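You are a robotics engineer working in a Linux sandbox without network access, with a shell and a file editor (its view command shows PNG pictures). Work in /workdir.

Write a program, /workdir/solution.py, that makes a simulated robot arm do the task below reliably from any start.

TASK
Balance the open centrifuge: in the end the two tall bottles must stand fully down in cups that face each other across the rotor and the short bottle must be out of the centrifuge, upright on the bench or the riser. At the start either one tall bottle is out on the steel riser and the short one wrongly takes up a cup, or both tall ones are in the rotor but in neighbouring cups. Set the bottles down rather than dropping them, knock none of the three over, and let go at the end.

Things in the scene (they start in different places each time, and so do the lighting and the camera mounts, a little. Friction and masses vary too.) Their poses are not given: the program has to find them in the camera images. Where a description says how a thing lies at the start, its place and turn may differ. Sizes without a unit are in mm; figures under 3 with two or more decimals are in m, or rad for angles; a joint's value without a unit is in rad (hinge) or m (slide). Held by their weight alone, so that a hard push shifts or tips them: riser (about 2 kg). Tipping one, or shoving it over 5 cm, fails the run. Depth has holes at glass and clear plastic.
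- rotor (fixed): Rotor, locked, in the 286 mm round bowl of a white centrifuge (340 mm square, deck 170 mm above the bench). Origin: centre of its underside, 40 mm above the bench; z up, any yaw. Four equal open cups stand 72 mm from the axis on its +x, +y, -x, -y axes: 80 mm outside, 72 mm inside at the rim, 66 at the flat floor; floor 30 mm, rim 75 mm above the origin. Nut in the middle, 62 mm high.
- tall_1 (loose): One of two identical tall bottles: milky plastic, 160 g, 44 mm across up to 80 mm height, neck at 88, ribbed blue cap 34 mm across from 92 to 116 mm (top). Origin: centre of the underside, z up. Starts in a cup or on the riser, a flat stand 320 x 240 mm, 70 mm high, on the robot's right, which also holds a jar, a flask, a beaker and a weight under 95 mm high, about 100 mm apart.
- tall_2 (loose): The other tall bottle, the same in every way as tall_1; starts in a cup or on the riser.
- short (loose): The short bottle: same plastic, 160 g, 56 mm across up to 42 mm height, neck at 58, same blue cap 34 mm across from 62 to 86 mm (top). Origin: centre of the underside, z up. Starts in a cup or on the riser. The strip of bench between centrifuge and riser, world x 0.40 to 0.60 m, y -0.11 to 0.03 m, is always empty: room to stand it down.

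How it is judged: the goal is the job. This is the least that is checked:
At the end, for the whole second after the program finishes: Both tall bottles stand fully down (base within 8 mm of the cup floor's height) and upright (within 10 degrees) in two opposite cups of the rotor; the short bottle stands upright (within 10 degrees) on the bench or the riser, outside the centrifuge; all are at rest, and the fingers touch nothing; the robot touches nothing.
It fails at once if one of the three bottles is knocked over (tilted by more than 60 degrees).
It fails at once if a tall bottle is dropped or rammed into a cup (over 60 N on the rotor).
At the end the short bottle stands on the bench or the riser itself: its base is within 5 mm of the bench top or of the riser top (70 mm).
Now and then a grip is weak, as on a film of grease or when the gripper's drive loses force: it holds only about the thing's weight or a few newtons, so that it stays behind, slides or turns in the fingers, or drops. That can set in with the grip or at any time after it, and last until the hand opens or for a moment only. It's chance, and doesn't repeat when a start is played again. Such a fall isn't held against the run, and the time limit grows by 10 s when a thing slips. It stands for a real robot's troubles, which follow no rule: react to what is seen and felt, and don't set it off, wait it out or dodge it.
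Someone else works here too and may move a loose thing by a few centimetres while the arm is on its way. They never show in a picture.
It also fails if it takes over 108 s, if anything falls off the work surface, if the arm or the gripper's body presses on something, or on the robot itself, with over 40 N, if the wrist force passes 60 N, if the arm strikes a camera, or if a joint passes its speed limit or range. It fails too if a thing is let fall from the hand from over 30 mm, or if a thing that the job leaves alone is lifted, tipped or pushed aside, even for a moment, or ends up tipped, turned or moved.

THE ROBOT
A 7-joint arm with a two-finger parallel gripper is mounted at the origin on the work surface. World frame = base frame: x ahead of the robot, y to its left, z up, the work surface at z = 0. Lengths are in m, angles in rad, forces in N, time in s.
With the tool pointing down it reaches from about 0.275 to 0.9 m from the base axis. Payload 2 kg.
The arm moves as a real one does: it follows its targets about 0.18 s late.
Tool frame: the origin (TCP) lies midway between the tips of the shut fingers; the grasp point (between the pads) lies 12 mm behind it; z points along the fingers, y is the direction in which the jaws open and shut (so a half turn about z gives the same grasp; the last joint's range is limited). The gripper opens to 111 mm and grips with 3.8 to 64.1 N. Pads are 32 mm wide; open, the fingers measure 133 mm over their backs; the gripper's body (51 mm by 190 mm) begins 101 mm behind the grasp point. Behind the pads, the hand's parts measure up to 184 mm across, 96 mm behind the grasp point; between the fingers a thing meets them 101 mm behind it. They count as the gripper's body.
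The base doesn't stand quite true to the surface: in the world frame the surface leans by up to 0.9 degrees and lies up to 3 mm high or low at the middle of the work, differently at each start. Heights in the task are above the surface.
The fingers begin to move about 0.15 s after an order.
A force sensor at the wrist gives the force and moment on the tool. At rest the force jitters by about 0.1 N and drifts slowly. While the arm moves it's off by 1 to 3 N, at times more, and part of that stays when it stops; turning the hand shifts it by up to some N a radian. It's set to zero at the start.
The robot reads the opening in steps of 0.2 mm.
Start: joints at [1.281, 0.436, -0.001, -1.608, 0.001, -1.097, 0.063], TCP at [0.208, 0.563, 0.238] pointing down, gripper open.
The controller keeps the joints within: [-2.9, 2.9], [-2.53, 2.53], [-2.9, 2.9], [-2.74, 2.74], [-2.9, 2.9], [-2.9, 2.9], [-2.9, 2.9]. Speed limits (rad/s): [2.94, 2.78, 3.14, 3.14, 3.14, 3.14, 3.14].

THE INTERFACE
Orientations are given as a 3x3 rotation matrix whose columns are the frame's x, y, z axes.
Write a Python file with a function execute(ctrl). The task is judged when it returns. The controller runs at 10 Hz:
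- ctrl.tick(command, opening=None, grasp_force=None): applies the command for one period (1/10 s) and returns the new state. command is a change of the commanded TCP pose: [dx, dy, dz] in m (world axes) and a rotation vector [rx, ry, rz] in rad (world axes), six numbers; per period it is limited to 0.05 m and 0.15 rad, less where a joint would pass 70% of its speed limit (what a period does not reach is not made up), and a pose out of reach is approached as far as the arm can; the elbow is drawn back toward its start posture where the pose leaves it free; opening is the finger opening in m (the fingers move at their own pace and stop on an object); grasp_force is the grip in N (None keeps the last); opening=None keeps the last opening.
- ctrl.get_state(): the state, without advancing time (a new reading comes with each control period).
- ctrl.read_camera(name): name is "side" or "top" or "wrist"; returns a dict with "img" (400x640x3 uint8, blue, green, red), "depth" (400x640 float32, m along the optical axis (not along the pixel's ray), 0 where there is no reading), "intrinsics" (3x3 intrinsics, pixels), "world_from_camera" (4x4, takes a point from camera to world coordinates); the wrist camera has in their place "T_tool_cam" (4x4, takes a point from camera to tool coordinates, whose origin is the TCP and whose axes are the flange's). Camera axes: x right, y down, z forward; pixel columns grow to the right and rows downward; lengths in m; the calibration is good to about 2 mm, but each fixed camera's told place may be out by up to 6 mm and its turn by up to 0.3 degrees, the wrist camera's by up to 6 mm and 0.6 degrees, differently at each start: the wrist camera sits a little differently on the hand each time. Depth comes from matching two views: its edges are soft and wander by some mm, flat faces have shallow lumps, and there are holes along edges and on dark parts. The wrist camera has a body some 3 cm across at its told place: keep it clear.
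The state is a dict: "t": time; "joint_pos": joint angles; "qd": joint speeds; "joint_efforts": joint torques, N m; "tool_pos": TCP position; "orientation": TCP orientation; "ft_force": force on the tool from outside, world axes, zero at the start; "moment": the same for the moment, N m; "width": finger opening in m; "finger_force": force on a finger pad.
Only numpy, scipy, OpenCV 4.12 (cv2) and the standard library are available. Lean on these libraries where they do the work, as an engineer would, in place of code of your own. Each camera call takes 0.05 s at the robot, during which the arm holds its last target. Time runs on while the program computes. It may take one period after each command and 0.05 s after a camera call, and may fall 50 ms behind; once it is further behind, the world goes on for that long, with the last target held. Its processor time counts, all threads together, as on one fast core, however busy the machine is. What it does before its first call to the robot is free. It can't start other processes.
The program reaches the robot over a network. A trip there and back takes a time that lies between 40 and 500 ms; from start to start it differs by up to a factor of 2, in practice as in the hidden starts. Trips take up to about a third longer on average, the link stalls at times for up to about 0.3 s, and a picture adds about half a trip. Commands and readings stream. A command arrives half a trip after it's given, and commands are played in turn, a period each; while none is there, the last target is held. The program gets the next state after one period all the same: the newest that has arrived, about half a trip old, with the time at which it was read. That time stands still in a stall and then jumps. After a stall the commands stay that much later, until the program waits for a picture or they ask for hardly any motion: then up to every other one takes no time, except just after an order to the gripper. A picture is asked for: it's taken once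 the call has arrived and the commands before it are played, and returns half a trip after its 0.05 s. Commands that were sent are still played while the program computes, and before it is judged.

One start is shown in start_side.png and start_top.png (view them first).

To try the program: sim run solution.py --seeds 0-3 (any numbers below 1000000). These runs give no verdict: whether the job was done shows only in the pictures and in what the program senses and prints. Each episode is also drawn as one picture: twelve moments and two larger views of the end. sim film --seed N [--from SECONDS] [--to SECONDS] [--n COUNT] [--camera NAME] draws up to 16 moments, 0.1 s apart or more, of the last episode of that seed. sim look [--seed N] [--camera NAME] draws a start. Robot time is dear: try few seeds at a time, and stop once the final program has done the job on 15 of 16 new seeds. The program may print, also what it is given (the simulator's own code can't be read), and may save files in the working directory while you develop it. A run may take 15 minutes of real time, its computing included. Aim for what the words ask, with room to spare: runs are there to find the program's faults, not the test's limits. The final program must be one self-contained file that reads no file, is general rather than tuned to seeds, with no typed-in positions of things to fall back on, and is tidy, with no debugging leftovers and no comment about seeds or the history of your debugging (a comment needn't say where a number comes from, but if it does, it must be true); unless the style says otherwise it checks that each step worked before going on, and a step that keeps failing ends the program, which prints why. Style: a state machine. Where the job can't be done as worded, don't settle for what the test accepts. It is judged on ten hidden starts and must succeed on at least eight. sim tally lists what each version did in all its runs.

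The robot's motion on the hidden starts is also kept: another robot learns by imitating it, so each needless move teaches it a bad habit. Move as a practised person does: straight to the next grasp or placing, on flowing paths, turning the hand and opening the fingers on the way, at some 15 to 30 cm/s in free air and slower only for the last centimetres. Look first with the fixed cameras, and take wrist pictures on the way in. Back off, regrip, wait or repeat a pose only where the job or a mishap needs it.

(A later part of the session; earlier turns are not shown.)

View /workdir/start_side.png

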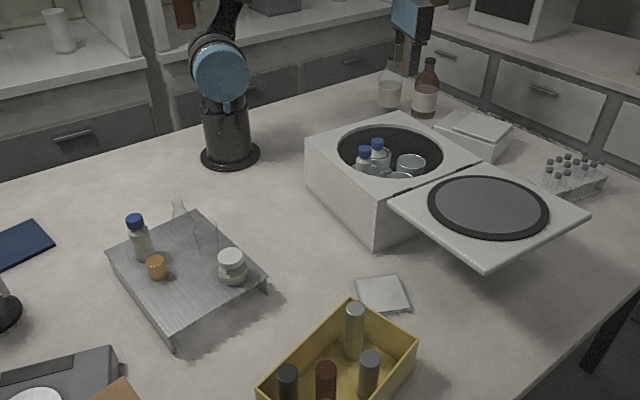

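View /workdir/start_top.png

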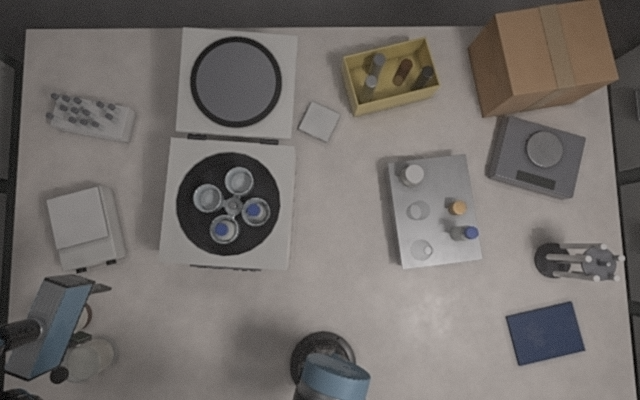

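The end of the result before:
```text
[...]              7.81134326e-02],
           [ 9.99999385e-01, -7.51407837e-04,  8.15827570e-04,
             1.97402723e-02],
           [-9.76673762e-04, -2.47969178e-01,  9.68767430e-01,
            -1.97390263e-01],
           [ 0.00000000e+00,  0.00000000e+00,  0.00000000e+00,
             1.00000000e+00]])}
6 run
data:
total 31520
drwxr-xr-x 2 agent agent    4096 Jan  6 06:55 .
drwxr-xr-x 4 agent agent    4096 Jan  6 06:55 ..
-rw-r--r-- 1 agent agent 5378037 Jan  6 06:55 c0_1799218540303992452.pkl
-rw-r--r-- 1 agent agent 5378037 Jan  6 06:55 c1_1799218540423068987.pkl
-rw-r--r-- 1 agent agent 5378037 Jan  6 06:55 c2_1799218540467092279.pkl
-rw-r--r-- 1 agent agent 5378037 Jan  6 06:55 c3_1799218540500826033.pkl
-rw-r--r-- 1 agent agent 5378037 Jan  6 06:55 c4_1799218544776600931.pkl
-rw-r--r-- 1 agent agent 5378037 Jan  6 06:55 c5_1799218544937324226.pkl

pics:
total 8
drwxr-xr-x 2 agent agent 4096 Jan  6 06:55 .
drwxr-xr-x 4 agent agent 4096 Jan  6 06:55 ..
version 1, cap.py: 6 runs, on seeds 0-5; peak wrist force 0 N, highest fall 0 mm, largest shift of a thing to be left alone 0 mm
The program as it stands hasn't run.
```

```bash
cd /workdir; cat > v1.py <<'E'
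import pickle,glob,cv2,numpy as np
rows=[];r2=[]
for f in sorted(glob.glob('data/c*.pkl')):
    d=pickle.load(open(f,'rb'))
    c=d['top'];K=c['intrinsics'];T=c['world_from_camera']
    v,u=np.mgrid[:400,:640];z=c['depth']
    P=np.stack([(u-K[0,2])/K[0,0]*z,(v-K[1,2])/K[1,1]*z,z],-1)@T[:3,:3].T+T[:3,3]
    h=cv2.applyColorMap(np.clip(P[...,2]/0.22*255,0,255).astype(np.uint8),cv2.COLORMAP_TURBO);h[z==0]=0
    cr=lambda a:cv2.resize(a[120:300,140:520],None,fx=2.5,fy=2.5,interpolation=cv2.INTER_CUBIC)
    rows.append(np.hstack([cr(c['img']),cr(h)]))
    r2.append(np.hstack([d['side']['img'],d['wrist']['img']]))
cv2.imwrite('a.png',np.vstack(rows[:3]));cv2.imwrite('b.png',np.vstack(rows[3:]));cv2.imwrite('c.png',np.vstack(r2[:4]))
E
python3 v1.py
```

View /workdir/a.png

View /workdir/b.png

View /workdir/c.png

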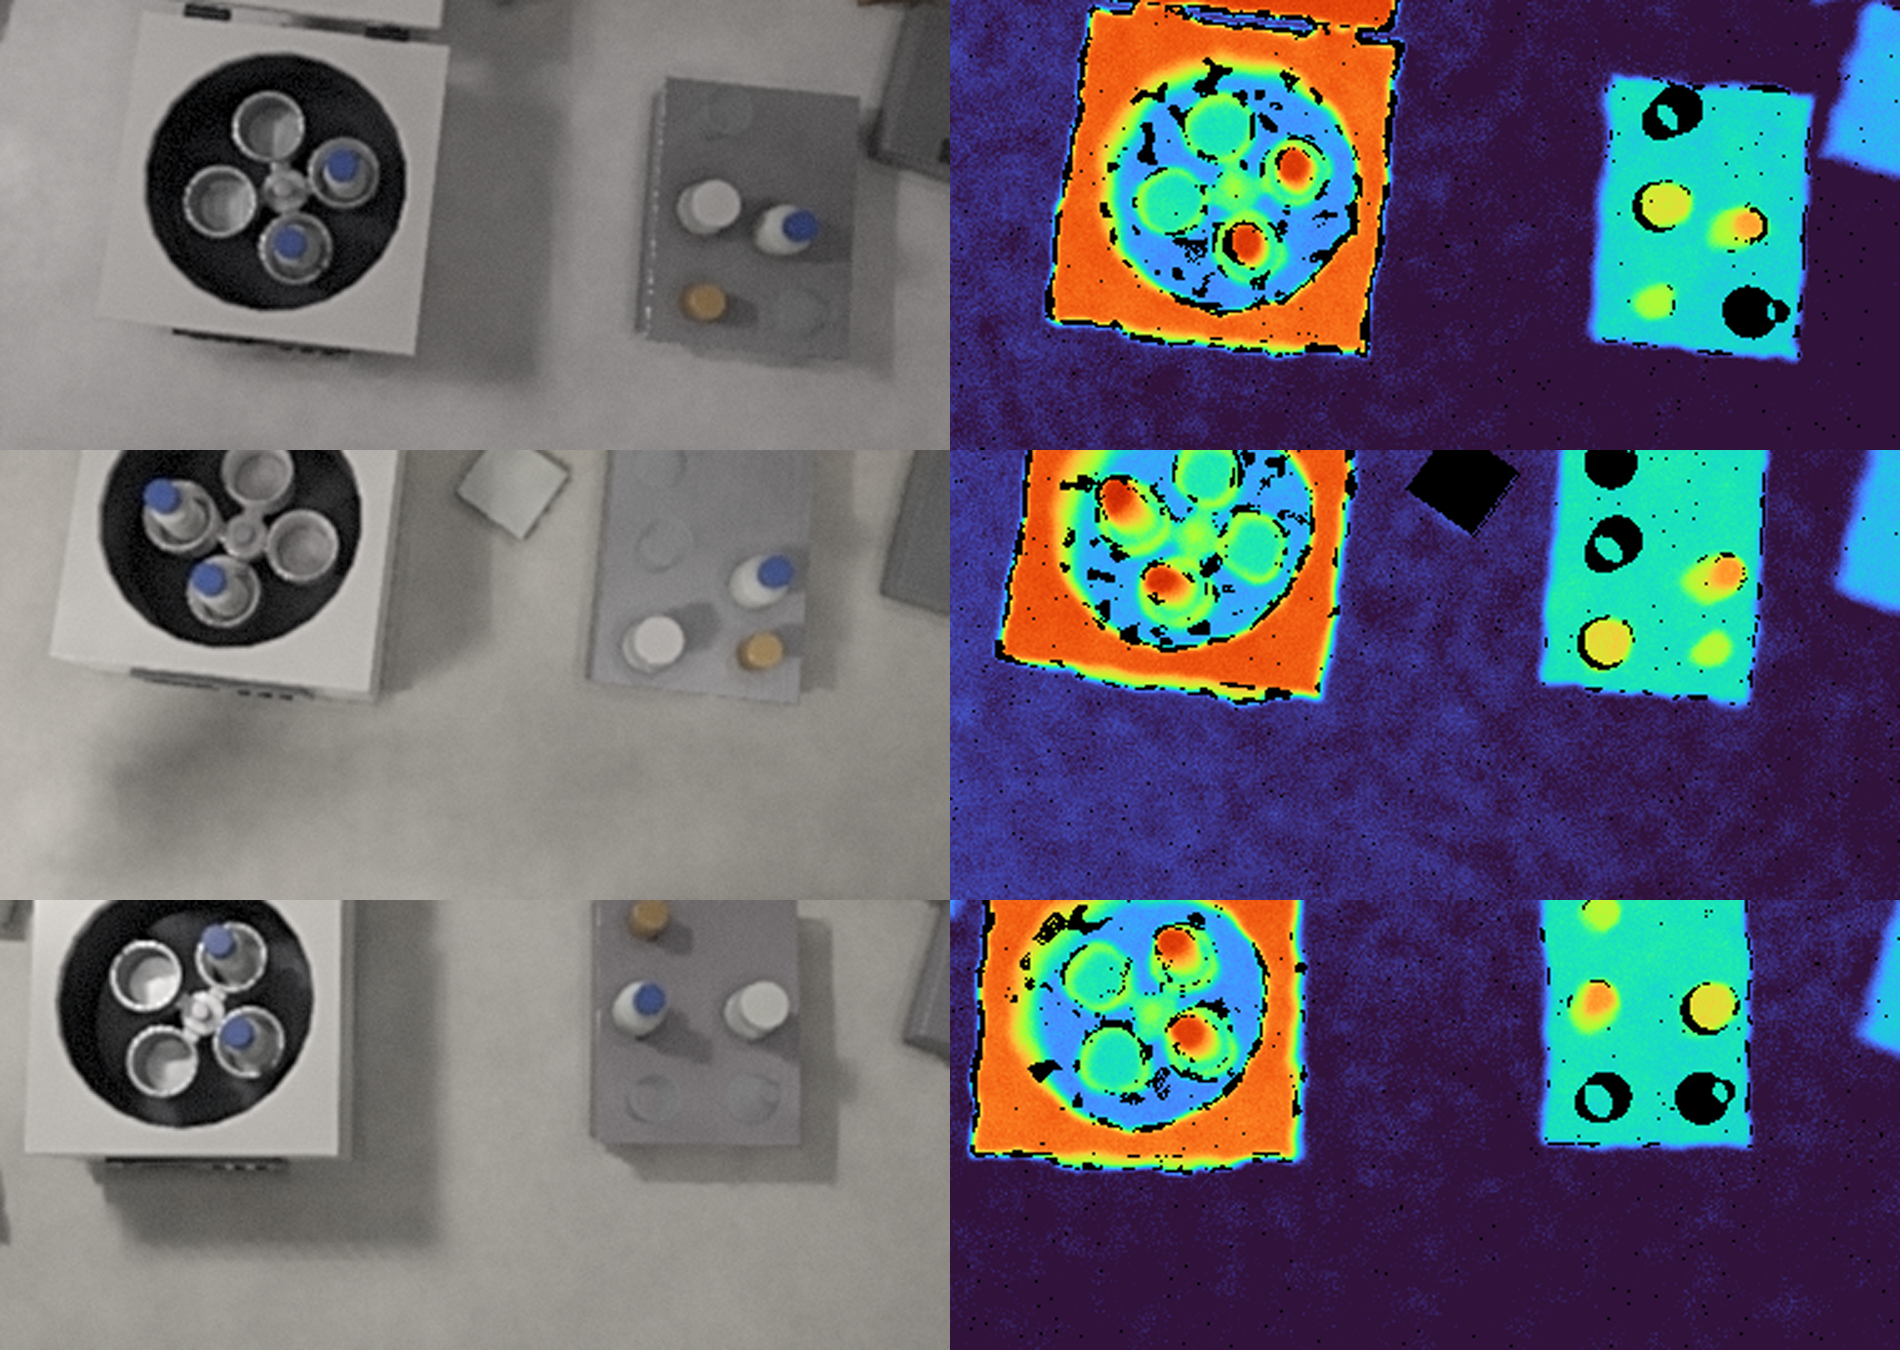

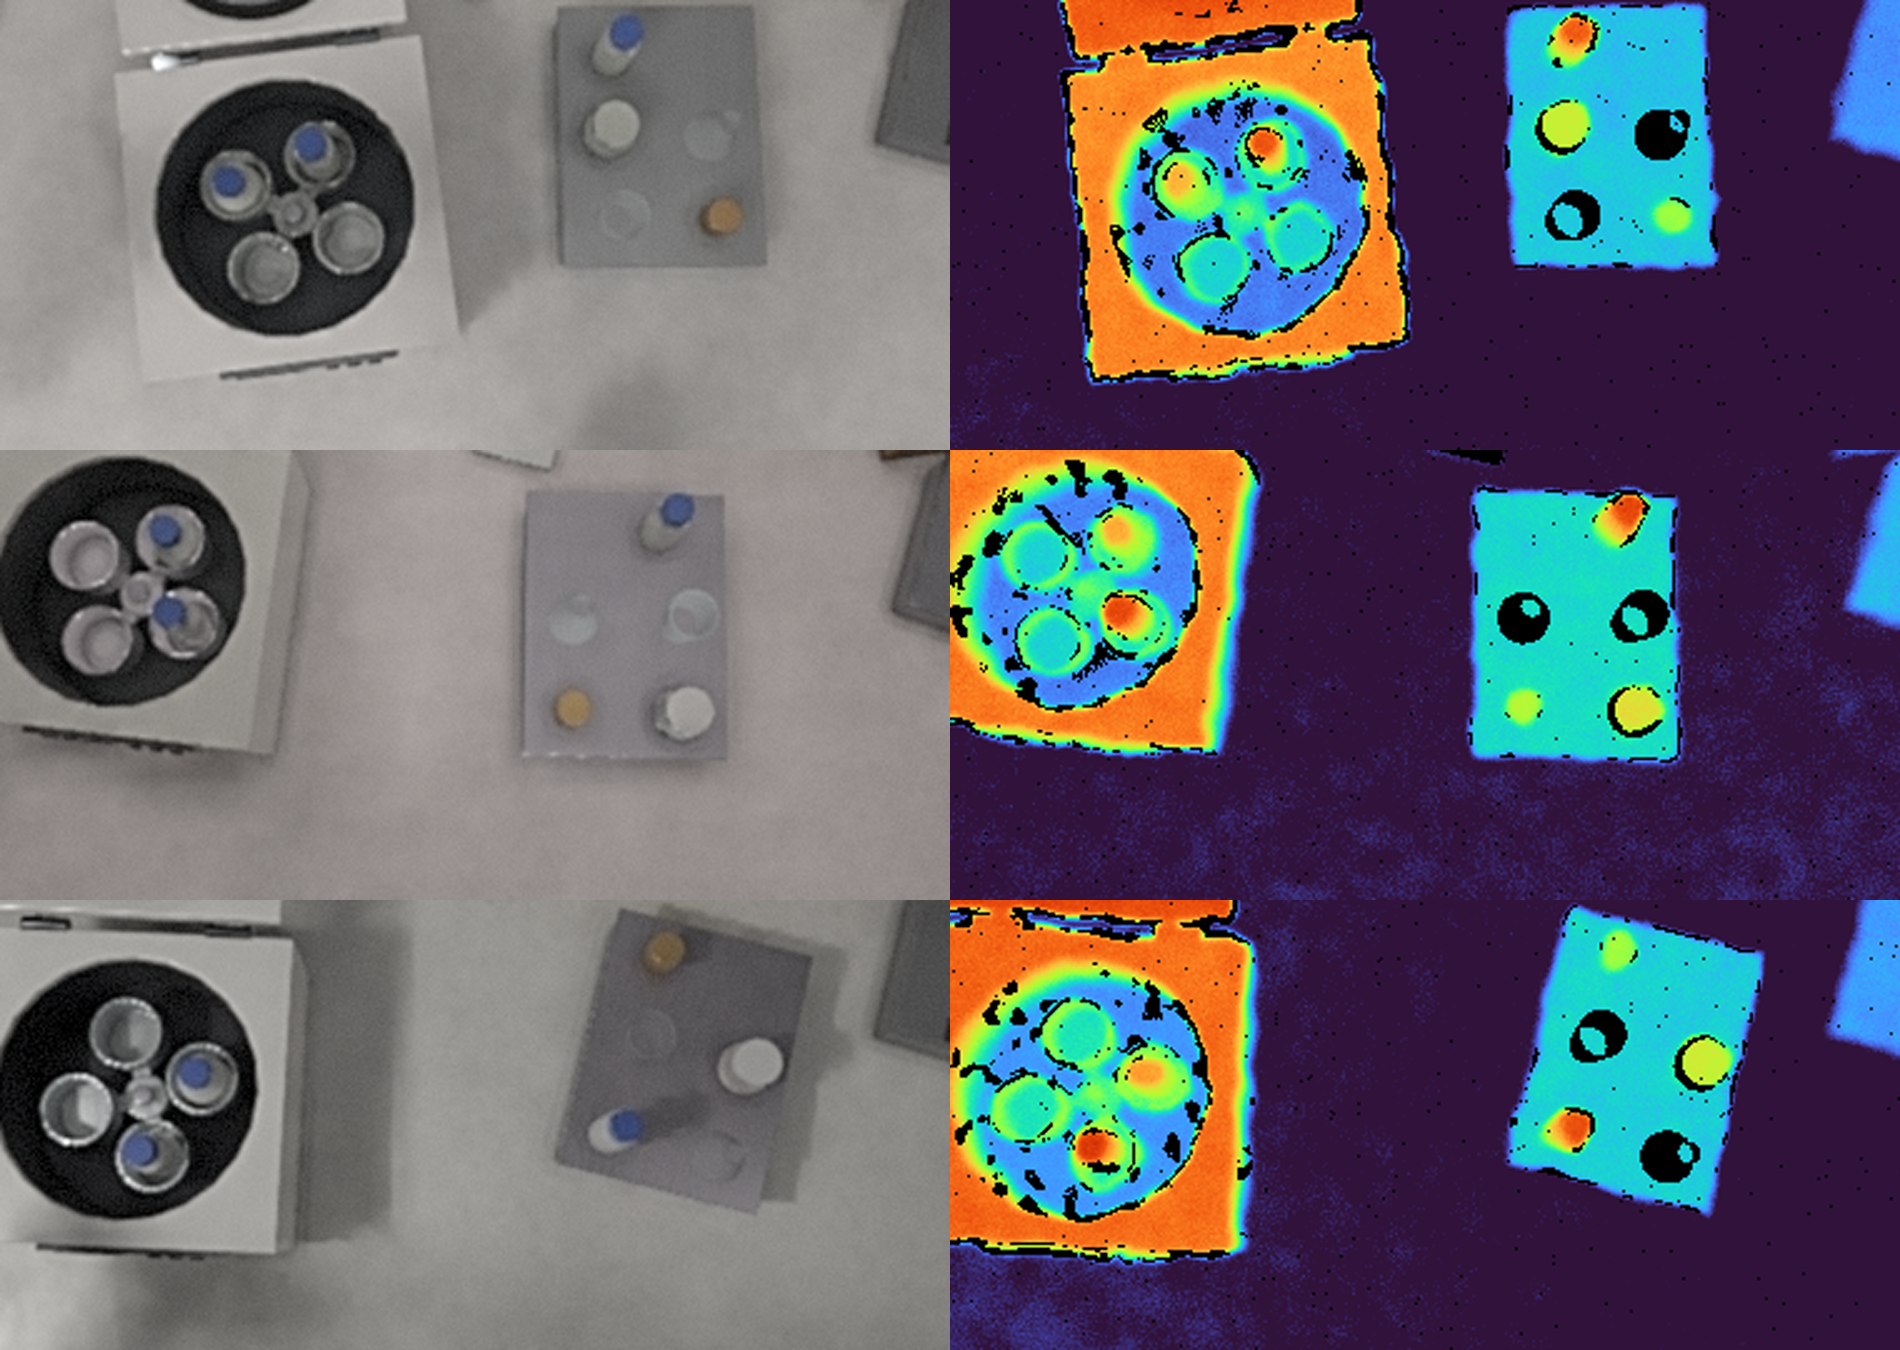

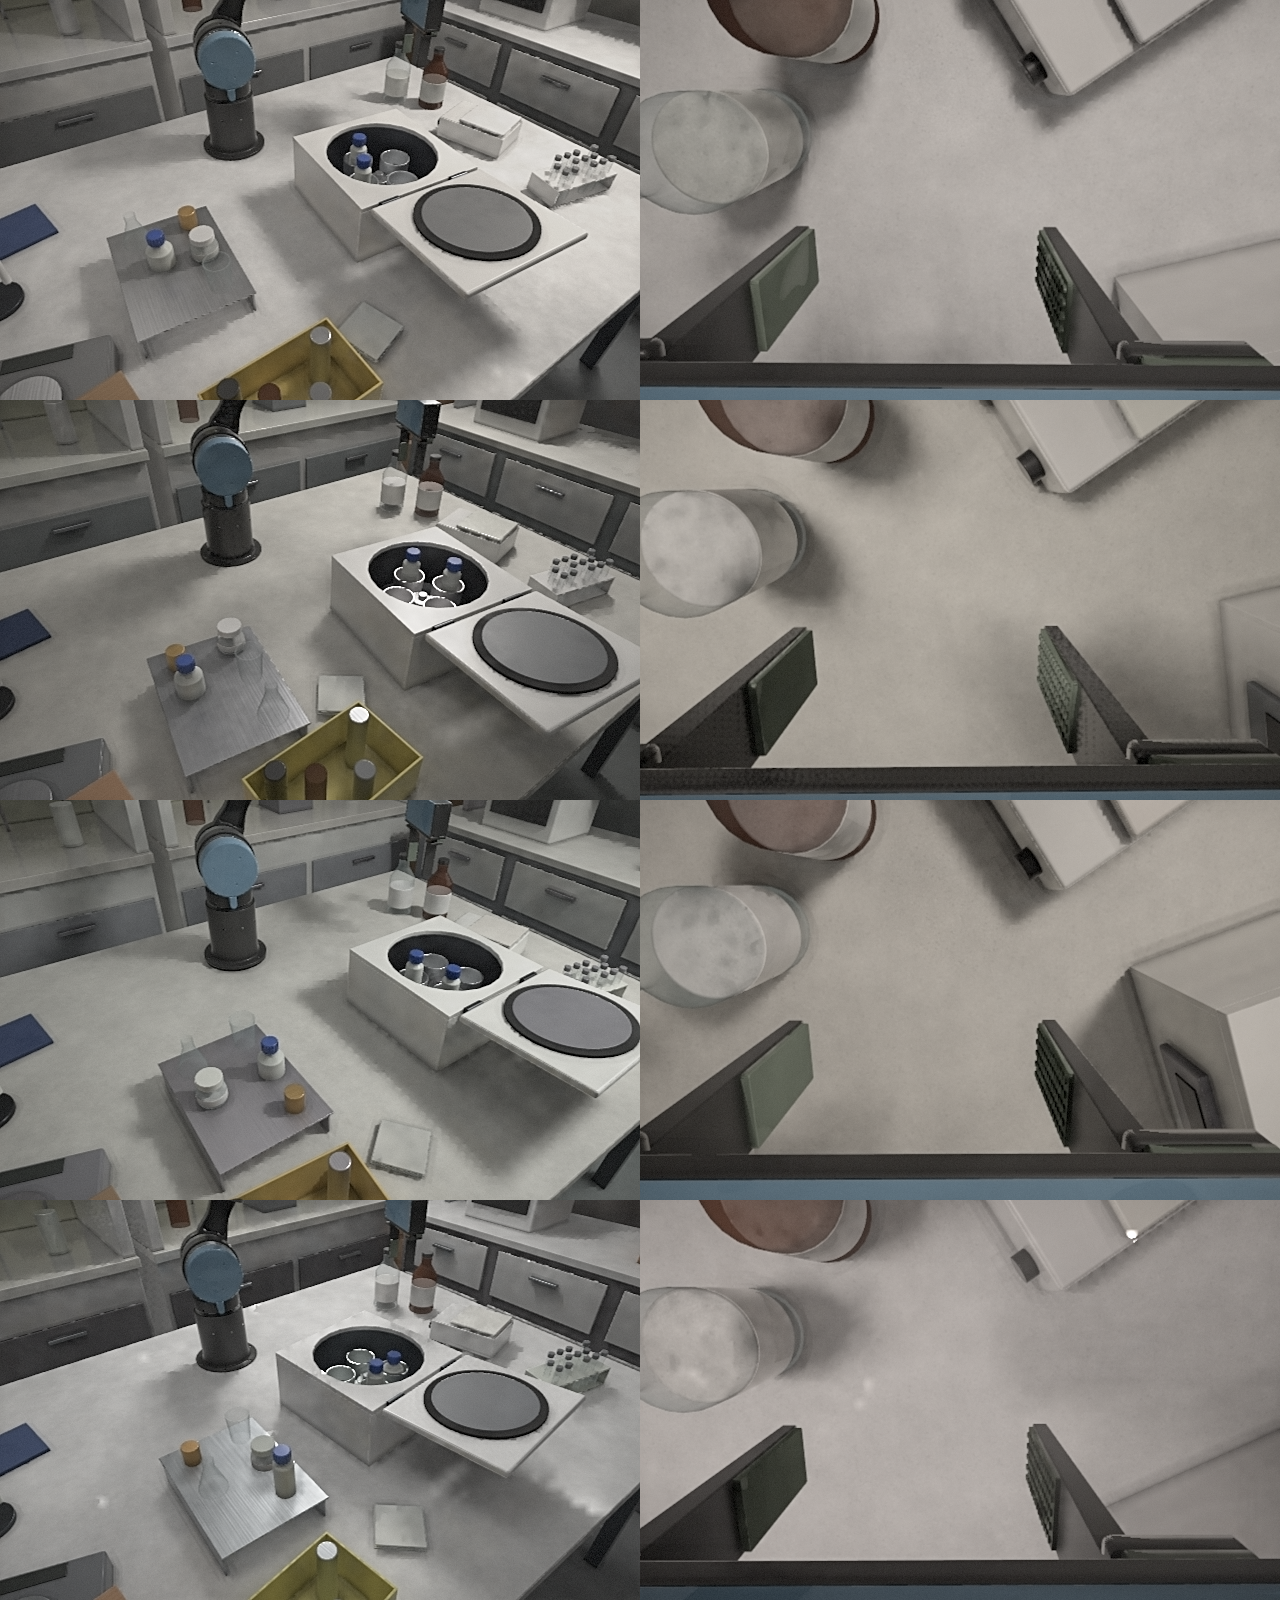

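```bash
cd /workdir; cat > v2.py <<'E'
import pickle,glob,cv2,numpy as np
np.set_printoptions(precision=4,suppress=True,linewidth=150)
def cloud(c,T):
    K=c['intrinsics'];v,u=np.mgrid[:400,:640];z=c['depth']
    return np.stack([(u-K[0,2])/K[0,0]*z,(v-K[1,2])/K[1,1]*z,z],-1)@T[:3,:3].T+T[:3,3]
def plane(P,ok):
    p=P[ok&(abs(P[...,2])<.03)&(P[...,0]>.1)&(P[...,0]<.9)&(abs(P[...,1])<.7)]
    A=np.c_[p[:,0]-.5,p[:,1],np.ones(len(p))];m=np.ones(len(p),bool)
    for t in(.012,.006,.004,.004):
        c=np.linalg.lstsq(A[m],p[m,2],rcond=None)[0];m=abs(A@c-p[:,2])<t
    return c,(A@c-p[:,2])[m].std()
rows=[]
for f in sorted(glob.glob('data/c*.pkl')):
    d=pickle.load(open(f,'rb'));print(f)
    for n in('top','side'):
        c=d[n];P=cloud(c,c['world_from_camera']);pl,sd=plane(P,c['depth']>0);print(n,pl,sd)
        hsv=cv2.cvtColor(c['img'],cv2.COLOR_BGR2HSV)
        m=cv2.inRange(hsv,(105,90,40),(130,255,255));k,l,st,ce=cv2.connectedComponentsWithStats(m)
        for i in range(1,k):
            q=P[(l==i)&(c['depth']>0)]
            if len(q)>20:
                h=q[:,2]-(pl[0]*(q[:,0]-.5)+pl[1]*q[:,1]+pl[2]);print('  ',st[i,4],np.median(q,0),np.percentile(h,[50,80]),np.median(hsv[l==i],0))
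    c=d['wrist'];P=cloud(c,c['T_tool_cam'])
    h=cv2.applyColorMap(np.clip((P[...,2]+.08)/.1*255,0,255).astype(np.uint8),cv2.COLORMAP_TURBO);h[c['depth']==0]=0
    rows.append(cv2.resize(np.hstack([c['img'][200:,60:520],h[200:,60:520]]),None,fx=2,fy=2))
cv2.imwrite('a.png',np.vstack(rows[:4]))
E
python3 v2.py
```

View /workdir/a.png

```text
data/c0_1799218540303992452.pkl
top [0.006  0.0107 0.0016] 0.0020554541313609746
   102 [0.5138 0.1203 0.1868] [0.1837 0.1864] [114. 116. 109.]
   111 [ 0.4603 -0.3851  0.1506] [0.1534 0.1574] [114. 122.  95.]
   90 [0.4294 0.1729 0.1879] [0.1849 0.187 ] [114. 111. 111.]
   2949 [ 0.0864 -0.6782  0.0032] [0.0112 0.0137] [113. 100.  68.]
side [ 0.0077  0.013  -0.0003] 0.0019390305071815934
   129 [0.4378 0.1687 0.1777] [0.1763 0.1813] [113. 112.  80.]
   144 [0.5236 0.116  0.1757] [0.1742 0.1822] [113.  115.5  77.5]
   208 [ 0.4743 -0.3884  0.147 ] [0.1526 0.1564] [114.  111.5 113. ]
   25 [ 0.17   -0.6714 -0.0029] [0.0088 0.01  ] [112.  95.  53.]
data/c1_1799218540423068987.pkl
top [-0.0002  0.0095  0.0062] 0.002040099884751359
   143 [0.646  0.3056 0.1903] [0.1814 0.1858] [113. 115. 135.]
   100 [ 0.5638 -0.3534  0.1557] [0.153  0.1559] [113.  114.5 125. ]
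   123 [0.5553 0.2563 0.1875] [0.1788 0.1836] [113. 114. 136.]
   2253 [ 0.0836 -0.6754  0.0118] [0.012  0.0142] [112.  95.  60.]
side [-0.0045  0.0108  0.0027] 0.0019486751628987006
   88 [0.5561 0.2494 0.1765] [0.1713 0.1778] [113. 120.  58.]
   97 [0.6456 0.3014 0.1762] [0.1708 0.1788] [113. 126.  64.]
   216 [ 0.5674 -0.3581  0.1507] [0.1521 0.1556] [113. 111. 112.]
data/c2_1799218540467092279.pkl
top [0.0151 0.001  0.0016] 0.0020533678764245345
   83 [ 0.5775 -0.1917  0.1561] [0.1535 0.1555] [113. 112. 116.]
   61 [0.5232 0.2566 0.186 ] [0.1838 0.1852] [113.  96. 141.]
   2587 [ 0.0789 -0.683   0.0061] [0.0116 0.0142] [112.  96.  72.]
side [ 0.0151 -0.0008 -0.0056] 0.0018833672204318355
   191 [0.5298 0.2632 0.1663] [0.1715 0.1811] [112. 122.  77.]
   169 [0.6323 0.2849 0.1734] [0.1772 0.1843] [112. 130.  79.]
   297 [ 0.1077 -0.6083  0.0022] [0.0134 0.015 ] [111.  92.  79.]
   52 [ 0.0622 -0.6536  0.0006] [0.0123 0.0136] [111.  92.  78.]
   202 [ 0.5891 -0.1888  0.1466] [0.1507 0.154 ] [113.  112.  110.5]
data/c3_1799218540500826033.pkl
top [-0.0138  0.0044 -0.0084] 0.0020602213822588544
   102 [ 0.6578 -0.1813  0.1732] [0.1845 0.1874] [113.  115.  124.5]
   97 [0.5397 0.1665 0.1754] [0.1836 0.1866] [112. 115. 116.]
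   87 [0.5042 0.2622 0.1468] [0.154  0.1562] [112. 117. 110.]
   2038 [ 0.0744 -0.6722  0.0068] [0.0123 0.0146] [112.  92.  88.]
side [-0.0158 -0.0017  0.0001] 0.001926341438947503
   149 [0.5161 0.2493 0.1423] [0.143 0.151] [112. 116.  74.]
   125 [0.5576 0.15   0.1775] [0.1783 0.1833] [112. 129.  69.]
   39 [ 0.0572 -0.6484  0.0169] [0.0086 0.01  ] [111.  91.  88.]
   87 [ 0.1475 -0.6226  0.0134] [0.0068 0.0085] [111. 102.  50.]
   70 [ 0.6753 -0.2012  0.174 ] [0.1763 0.18  ] [112.  101.5  75. ]
data/c4_1799218544776600931.pkl
top [-0.0111 -0.0029 -0.0021] 0.0020593709776887312
   81 [ 0.6371 -0.2276  0.1814] [0.1843 0.1874] [113. 105. 122.]
   78 [0.6149 0.3454 0.1499] [0.1542 0.1568] [113. 103. 116.]
   82 [0.5183 0.3274 0.181 ] [0.1842 0.187 ] [113. 106. 112.]
   2321 [ 0.0724 -0.6801  0.0169] [0.0122 0.0146] [111.  94.  71.]
side [-0.0105  0.0003  0.0029] 0.0019264121520260167
   81 [0.5201 0.3224 0.1819] [0.1792 0.184 ] [113. 103.  93.]
   89 [0.6212 0.3354 0.1532] [0.1513 0.1577] [113.  99.  94.]
data/c5_1799218544937324226.pkl
top [-0.0006  0.0134 -0.0023] 0.0020559155250260497
   97 [0.5049 0.284  0.1544] [0.153  0.1557] [113. 110. 124.]
   102 [ 0.4356 -0.1808  0.178 ] [0.1827 0.1852] [113. 122. 110.]
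   107 [0.419  0.3311 0.1853] [0.183  0.1869] [113. 103. 133.]
   3108 [ 0.0762 -0.6731  0.0005] [0.0116 0.0141] [113. 102.  60.]
side [0.0004 0.0158 0.0049] 0.001922198526047529
   86 [0.4276 0.322  0.1804] [0.1704 0.1772] [113.  125.5  63. ]
   71 [0.515  0.2701 0.1508] [0.1417 0.1477] [113. 148.  57.]
   149 [ 0.4481 -0.1887  0.1832] [0.1813 0.1858] [113. 112. 112.]
   642 [ 0.0784 -0.6362  0.0065] [0.0118 0.0135] [112.  92.  71.]
   28 [ 0.151  -0.6255  0.0038] [0.009  0.0104] [112.   98.5  48.5]
```

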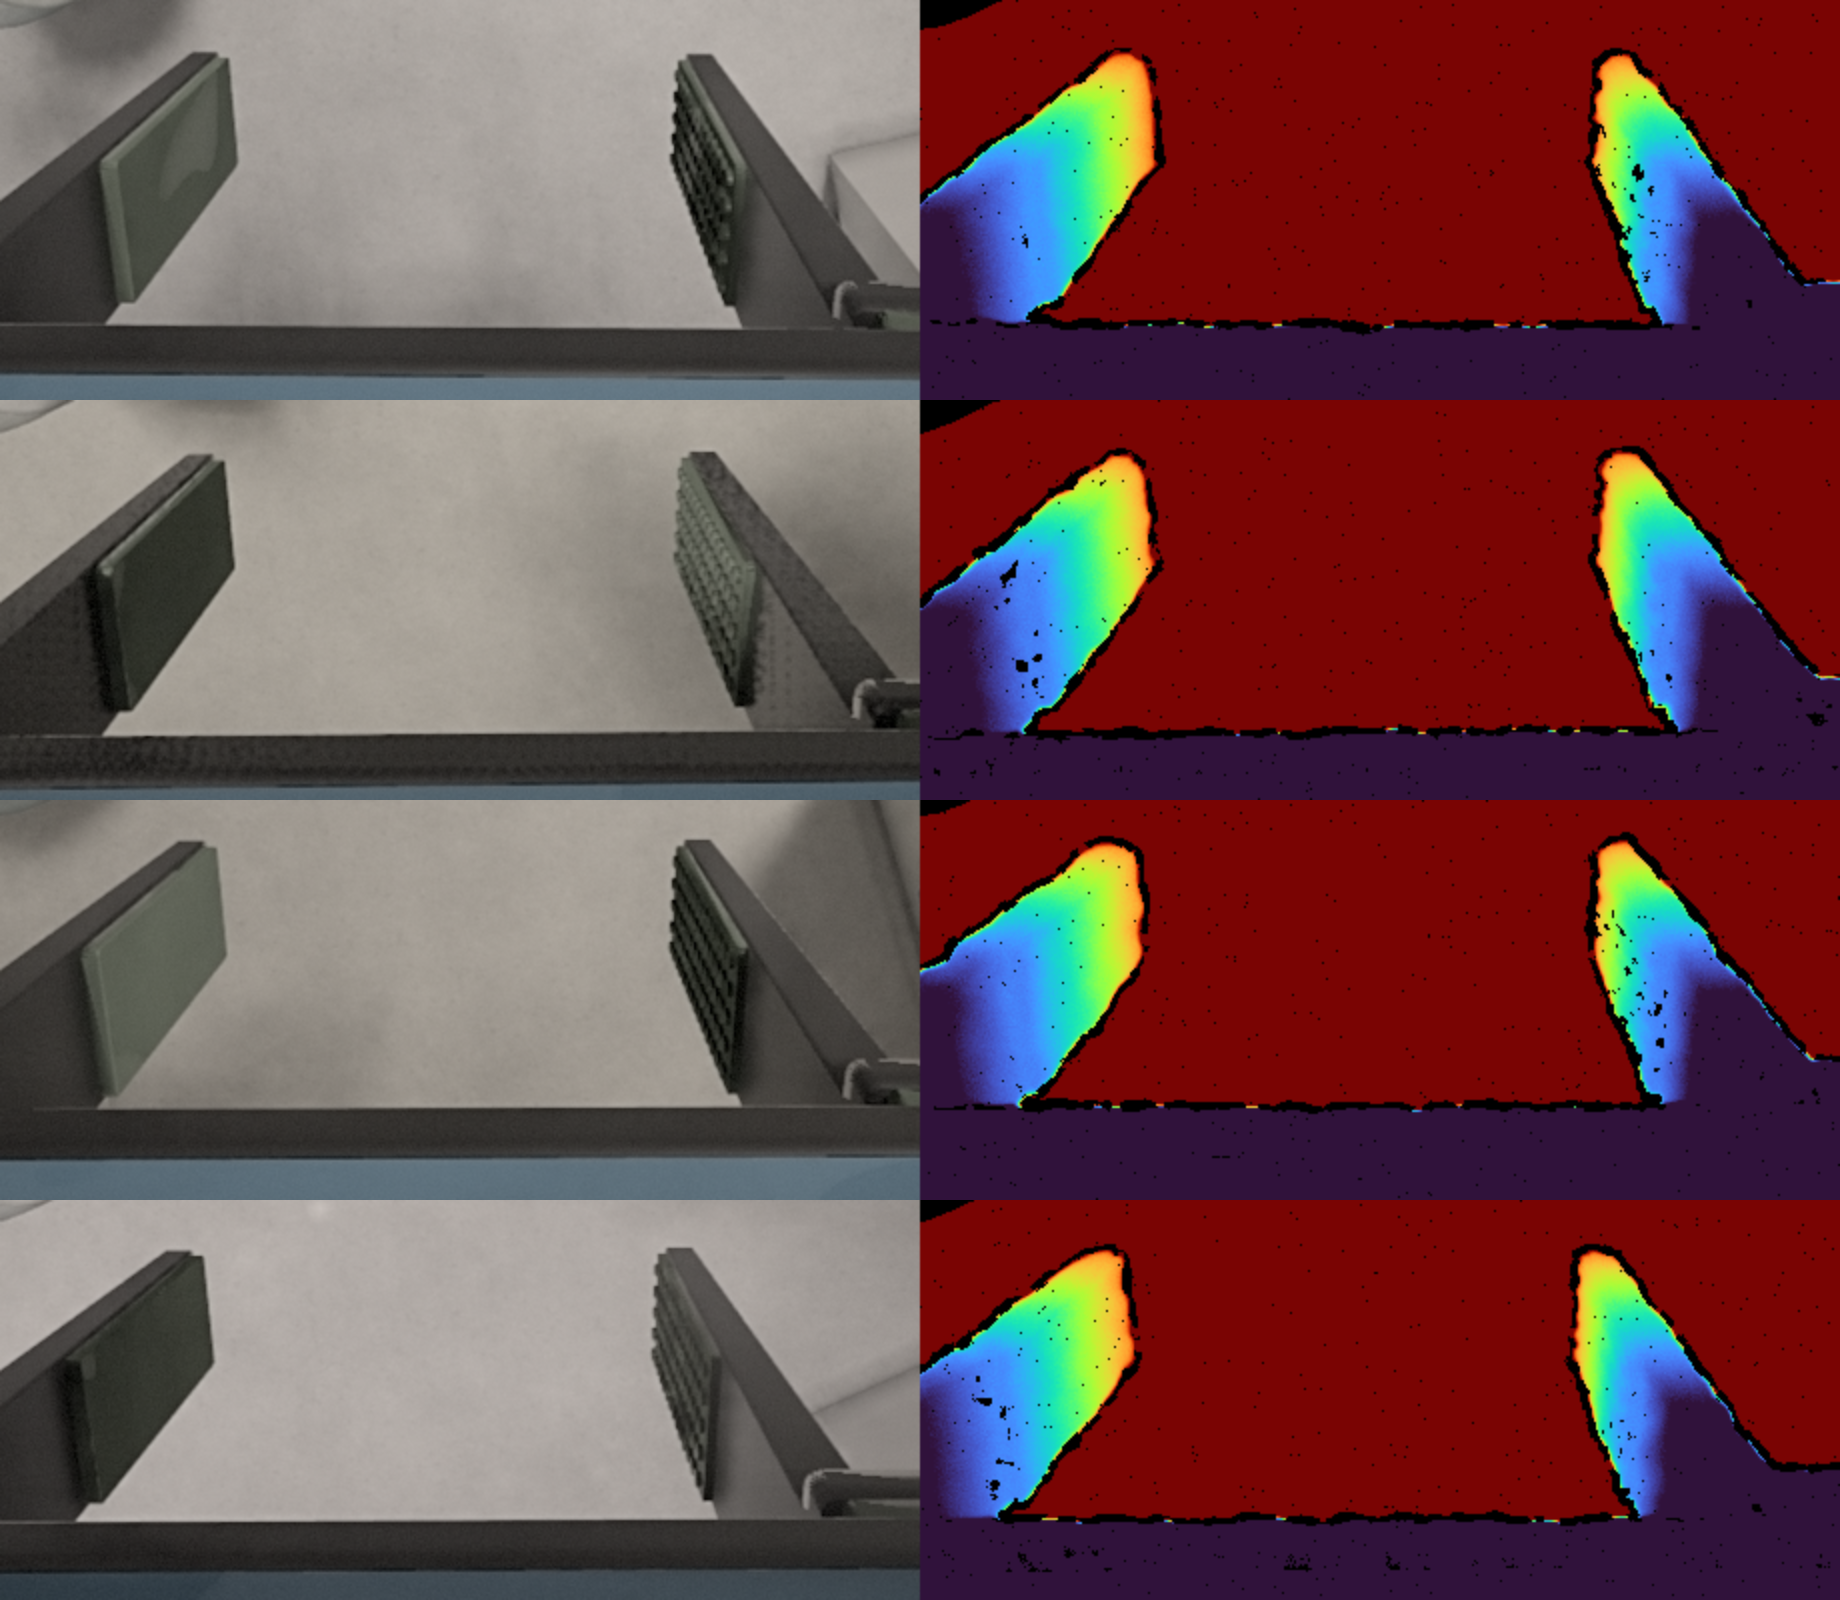

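```bash
cd /workdir; cat > v3.py <<'E'
import pickle,glob,cv2,numpy as np
np.set_printoptions(precision=1,suppress=True,linewidth=150)
def cloud(c,T):
    K=c['intrinsics'];v,u=np.mgrid[:400,:640];z=c['depth']
    return np.stack([(u-K[0,2])/K[0,0]*z,(v-K[1,2])/K[1,1]*z,z],-1)@T[:3,:3].T+T[:3,3]
ims=[]
for f in sorted(glob.glob('data/c*.pkl')):
    d=pickle.load(open(f,'rb'));c=d['wrist'];P=cloud(c,c['T_tool_cam'])*1000
    ok=(c['depth']>0)&(P[...,2]<20)&(P[...,2]>-70)&(abs(P[...,0])<35)&(abs(P[...,1])<85)
    p=P[ok];im=np.zeros((800,900,3),np.uint8)
    for q in p:
        im[int(200+q[0]*5),int(450+q[1]*5)]=255
        im[int(700+q[2]*4),int(450+q[1]*5)]=255
    ims.append(im)
    o=[]
    for s in(-1,1):
        q=p[(p[:,1]*s>0)];r=q[(q[:,2]>-40)&(q[:,2]<-12)]
        pad=np.median(r[abs(r[:,0])<8,1]);
        front=np.median(r[(r[:,1]-pad)*s>4,0])
        o+=[pad,front,*np.percentile(r[:,0],[1,99]),np.percentile(q[q[:,2]>-40,2],98)]
    print(np.array(o))
cv2.imwrite('a.png',np.vstack([np.hstack(ims[:2]),np.hstack(ims[2:4])]))
E
python3 v3.py
```

View /workdir/a.png

```text
[-52.8  11.3 -24.8  12.1   5.5  57.7  11.3 -25.1  12.    5.1]
[-52.3  11.9 -22.5  12.6   5.9  58.3  12.9 -23.7  13.5  10.6]
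[-54.3  15.4 -21.4  16.2   4.8  56.9  15.6 -17.5  16.3   6.7]
[-58.1  12.6 -21.9  13.2   5.4  52.7  13.5 -26.4  14.    8.3]
[-53.7  16.3 -17.9  17.3   6.3  56.8  17.2 -20.5  17.8   7.2]
[-52.6  20.3 -14.9  20.9   6.2  58.1  19.3 -15.1  20.1  11.9]
```

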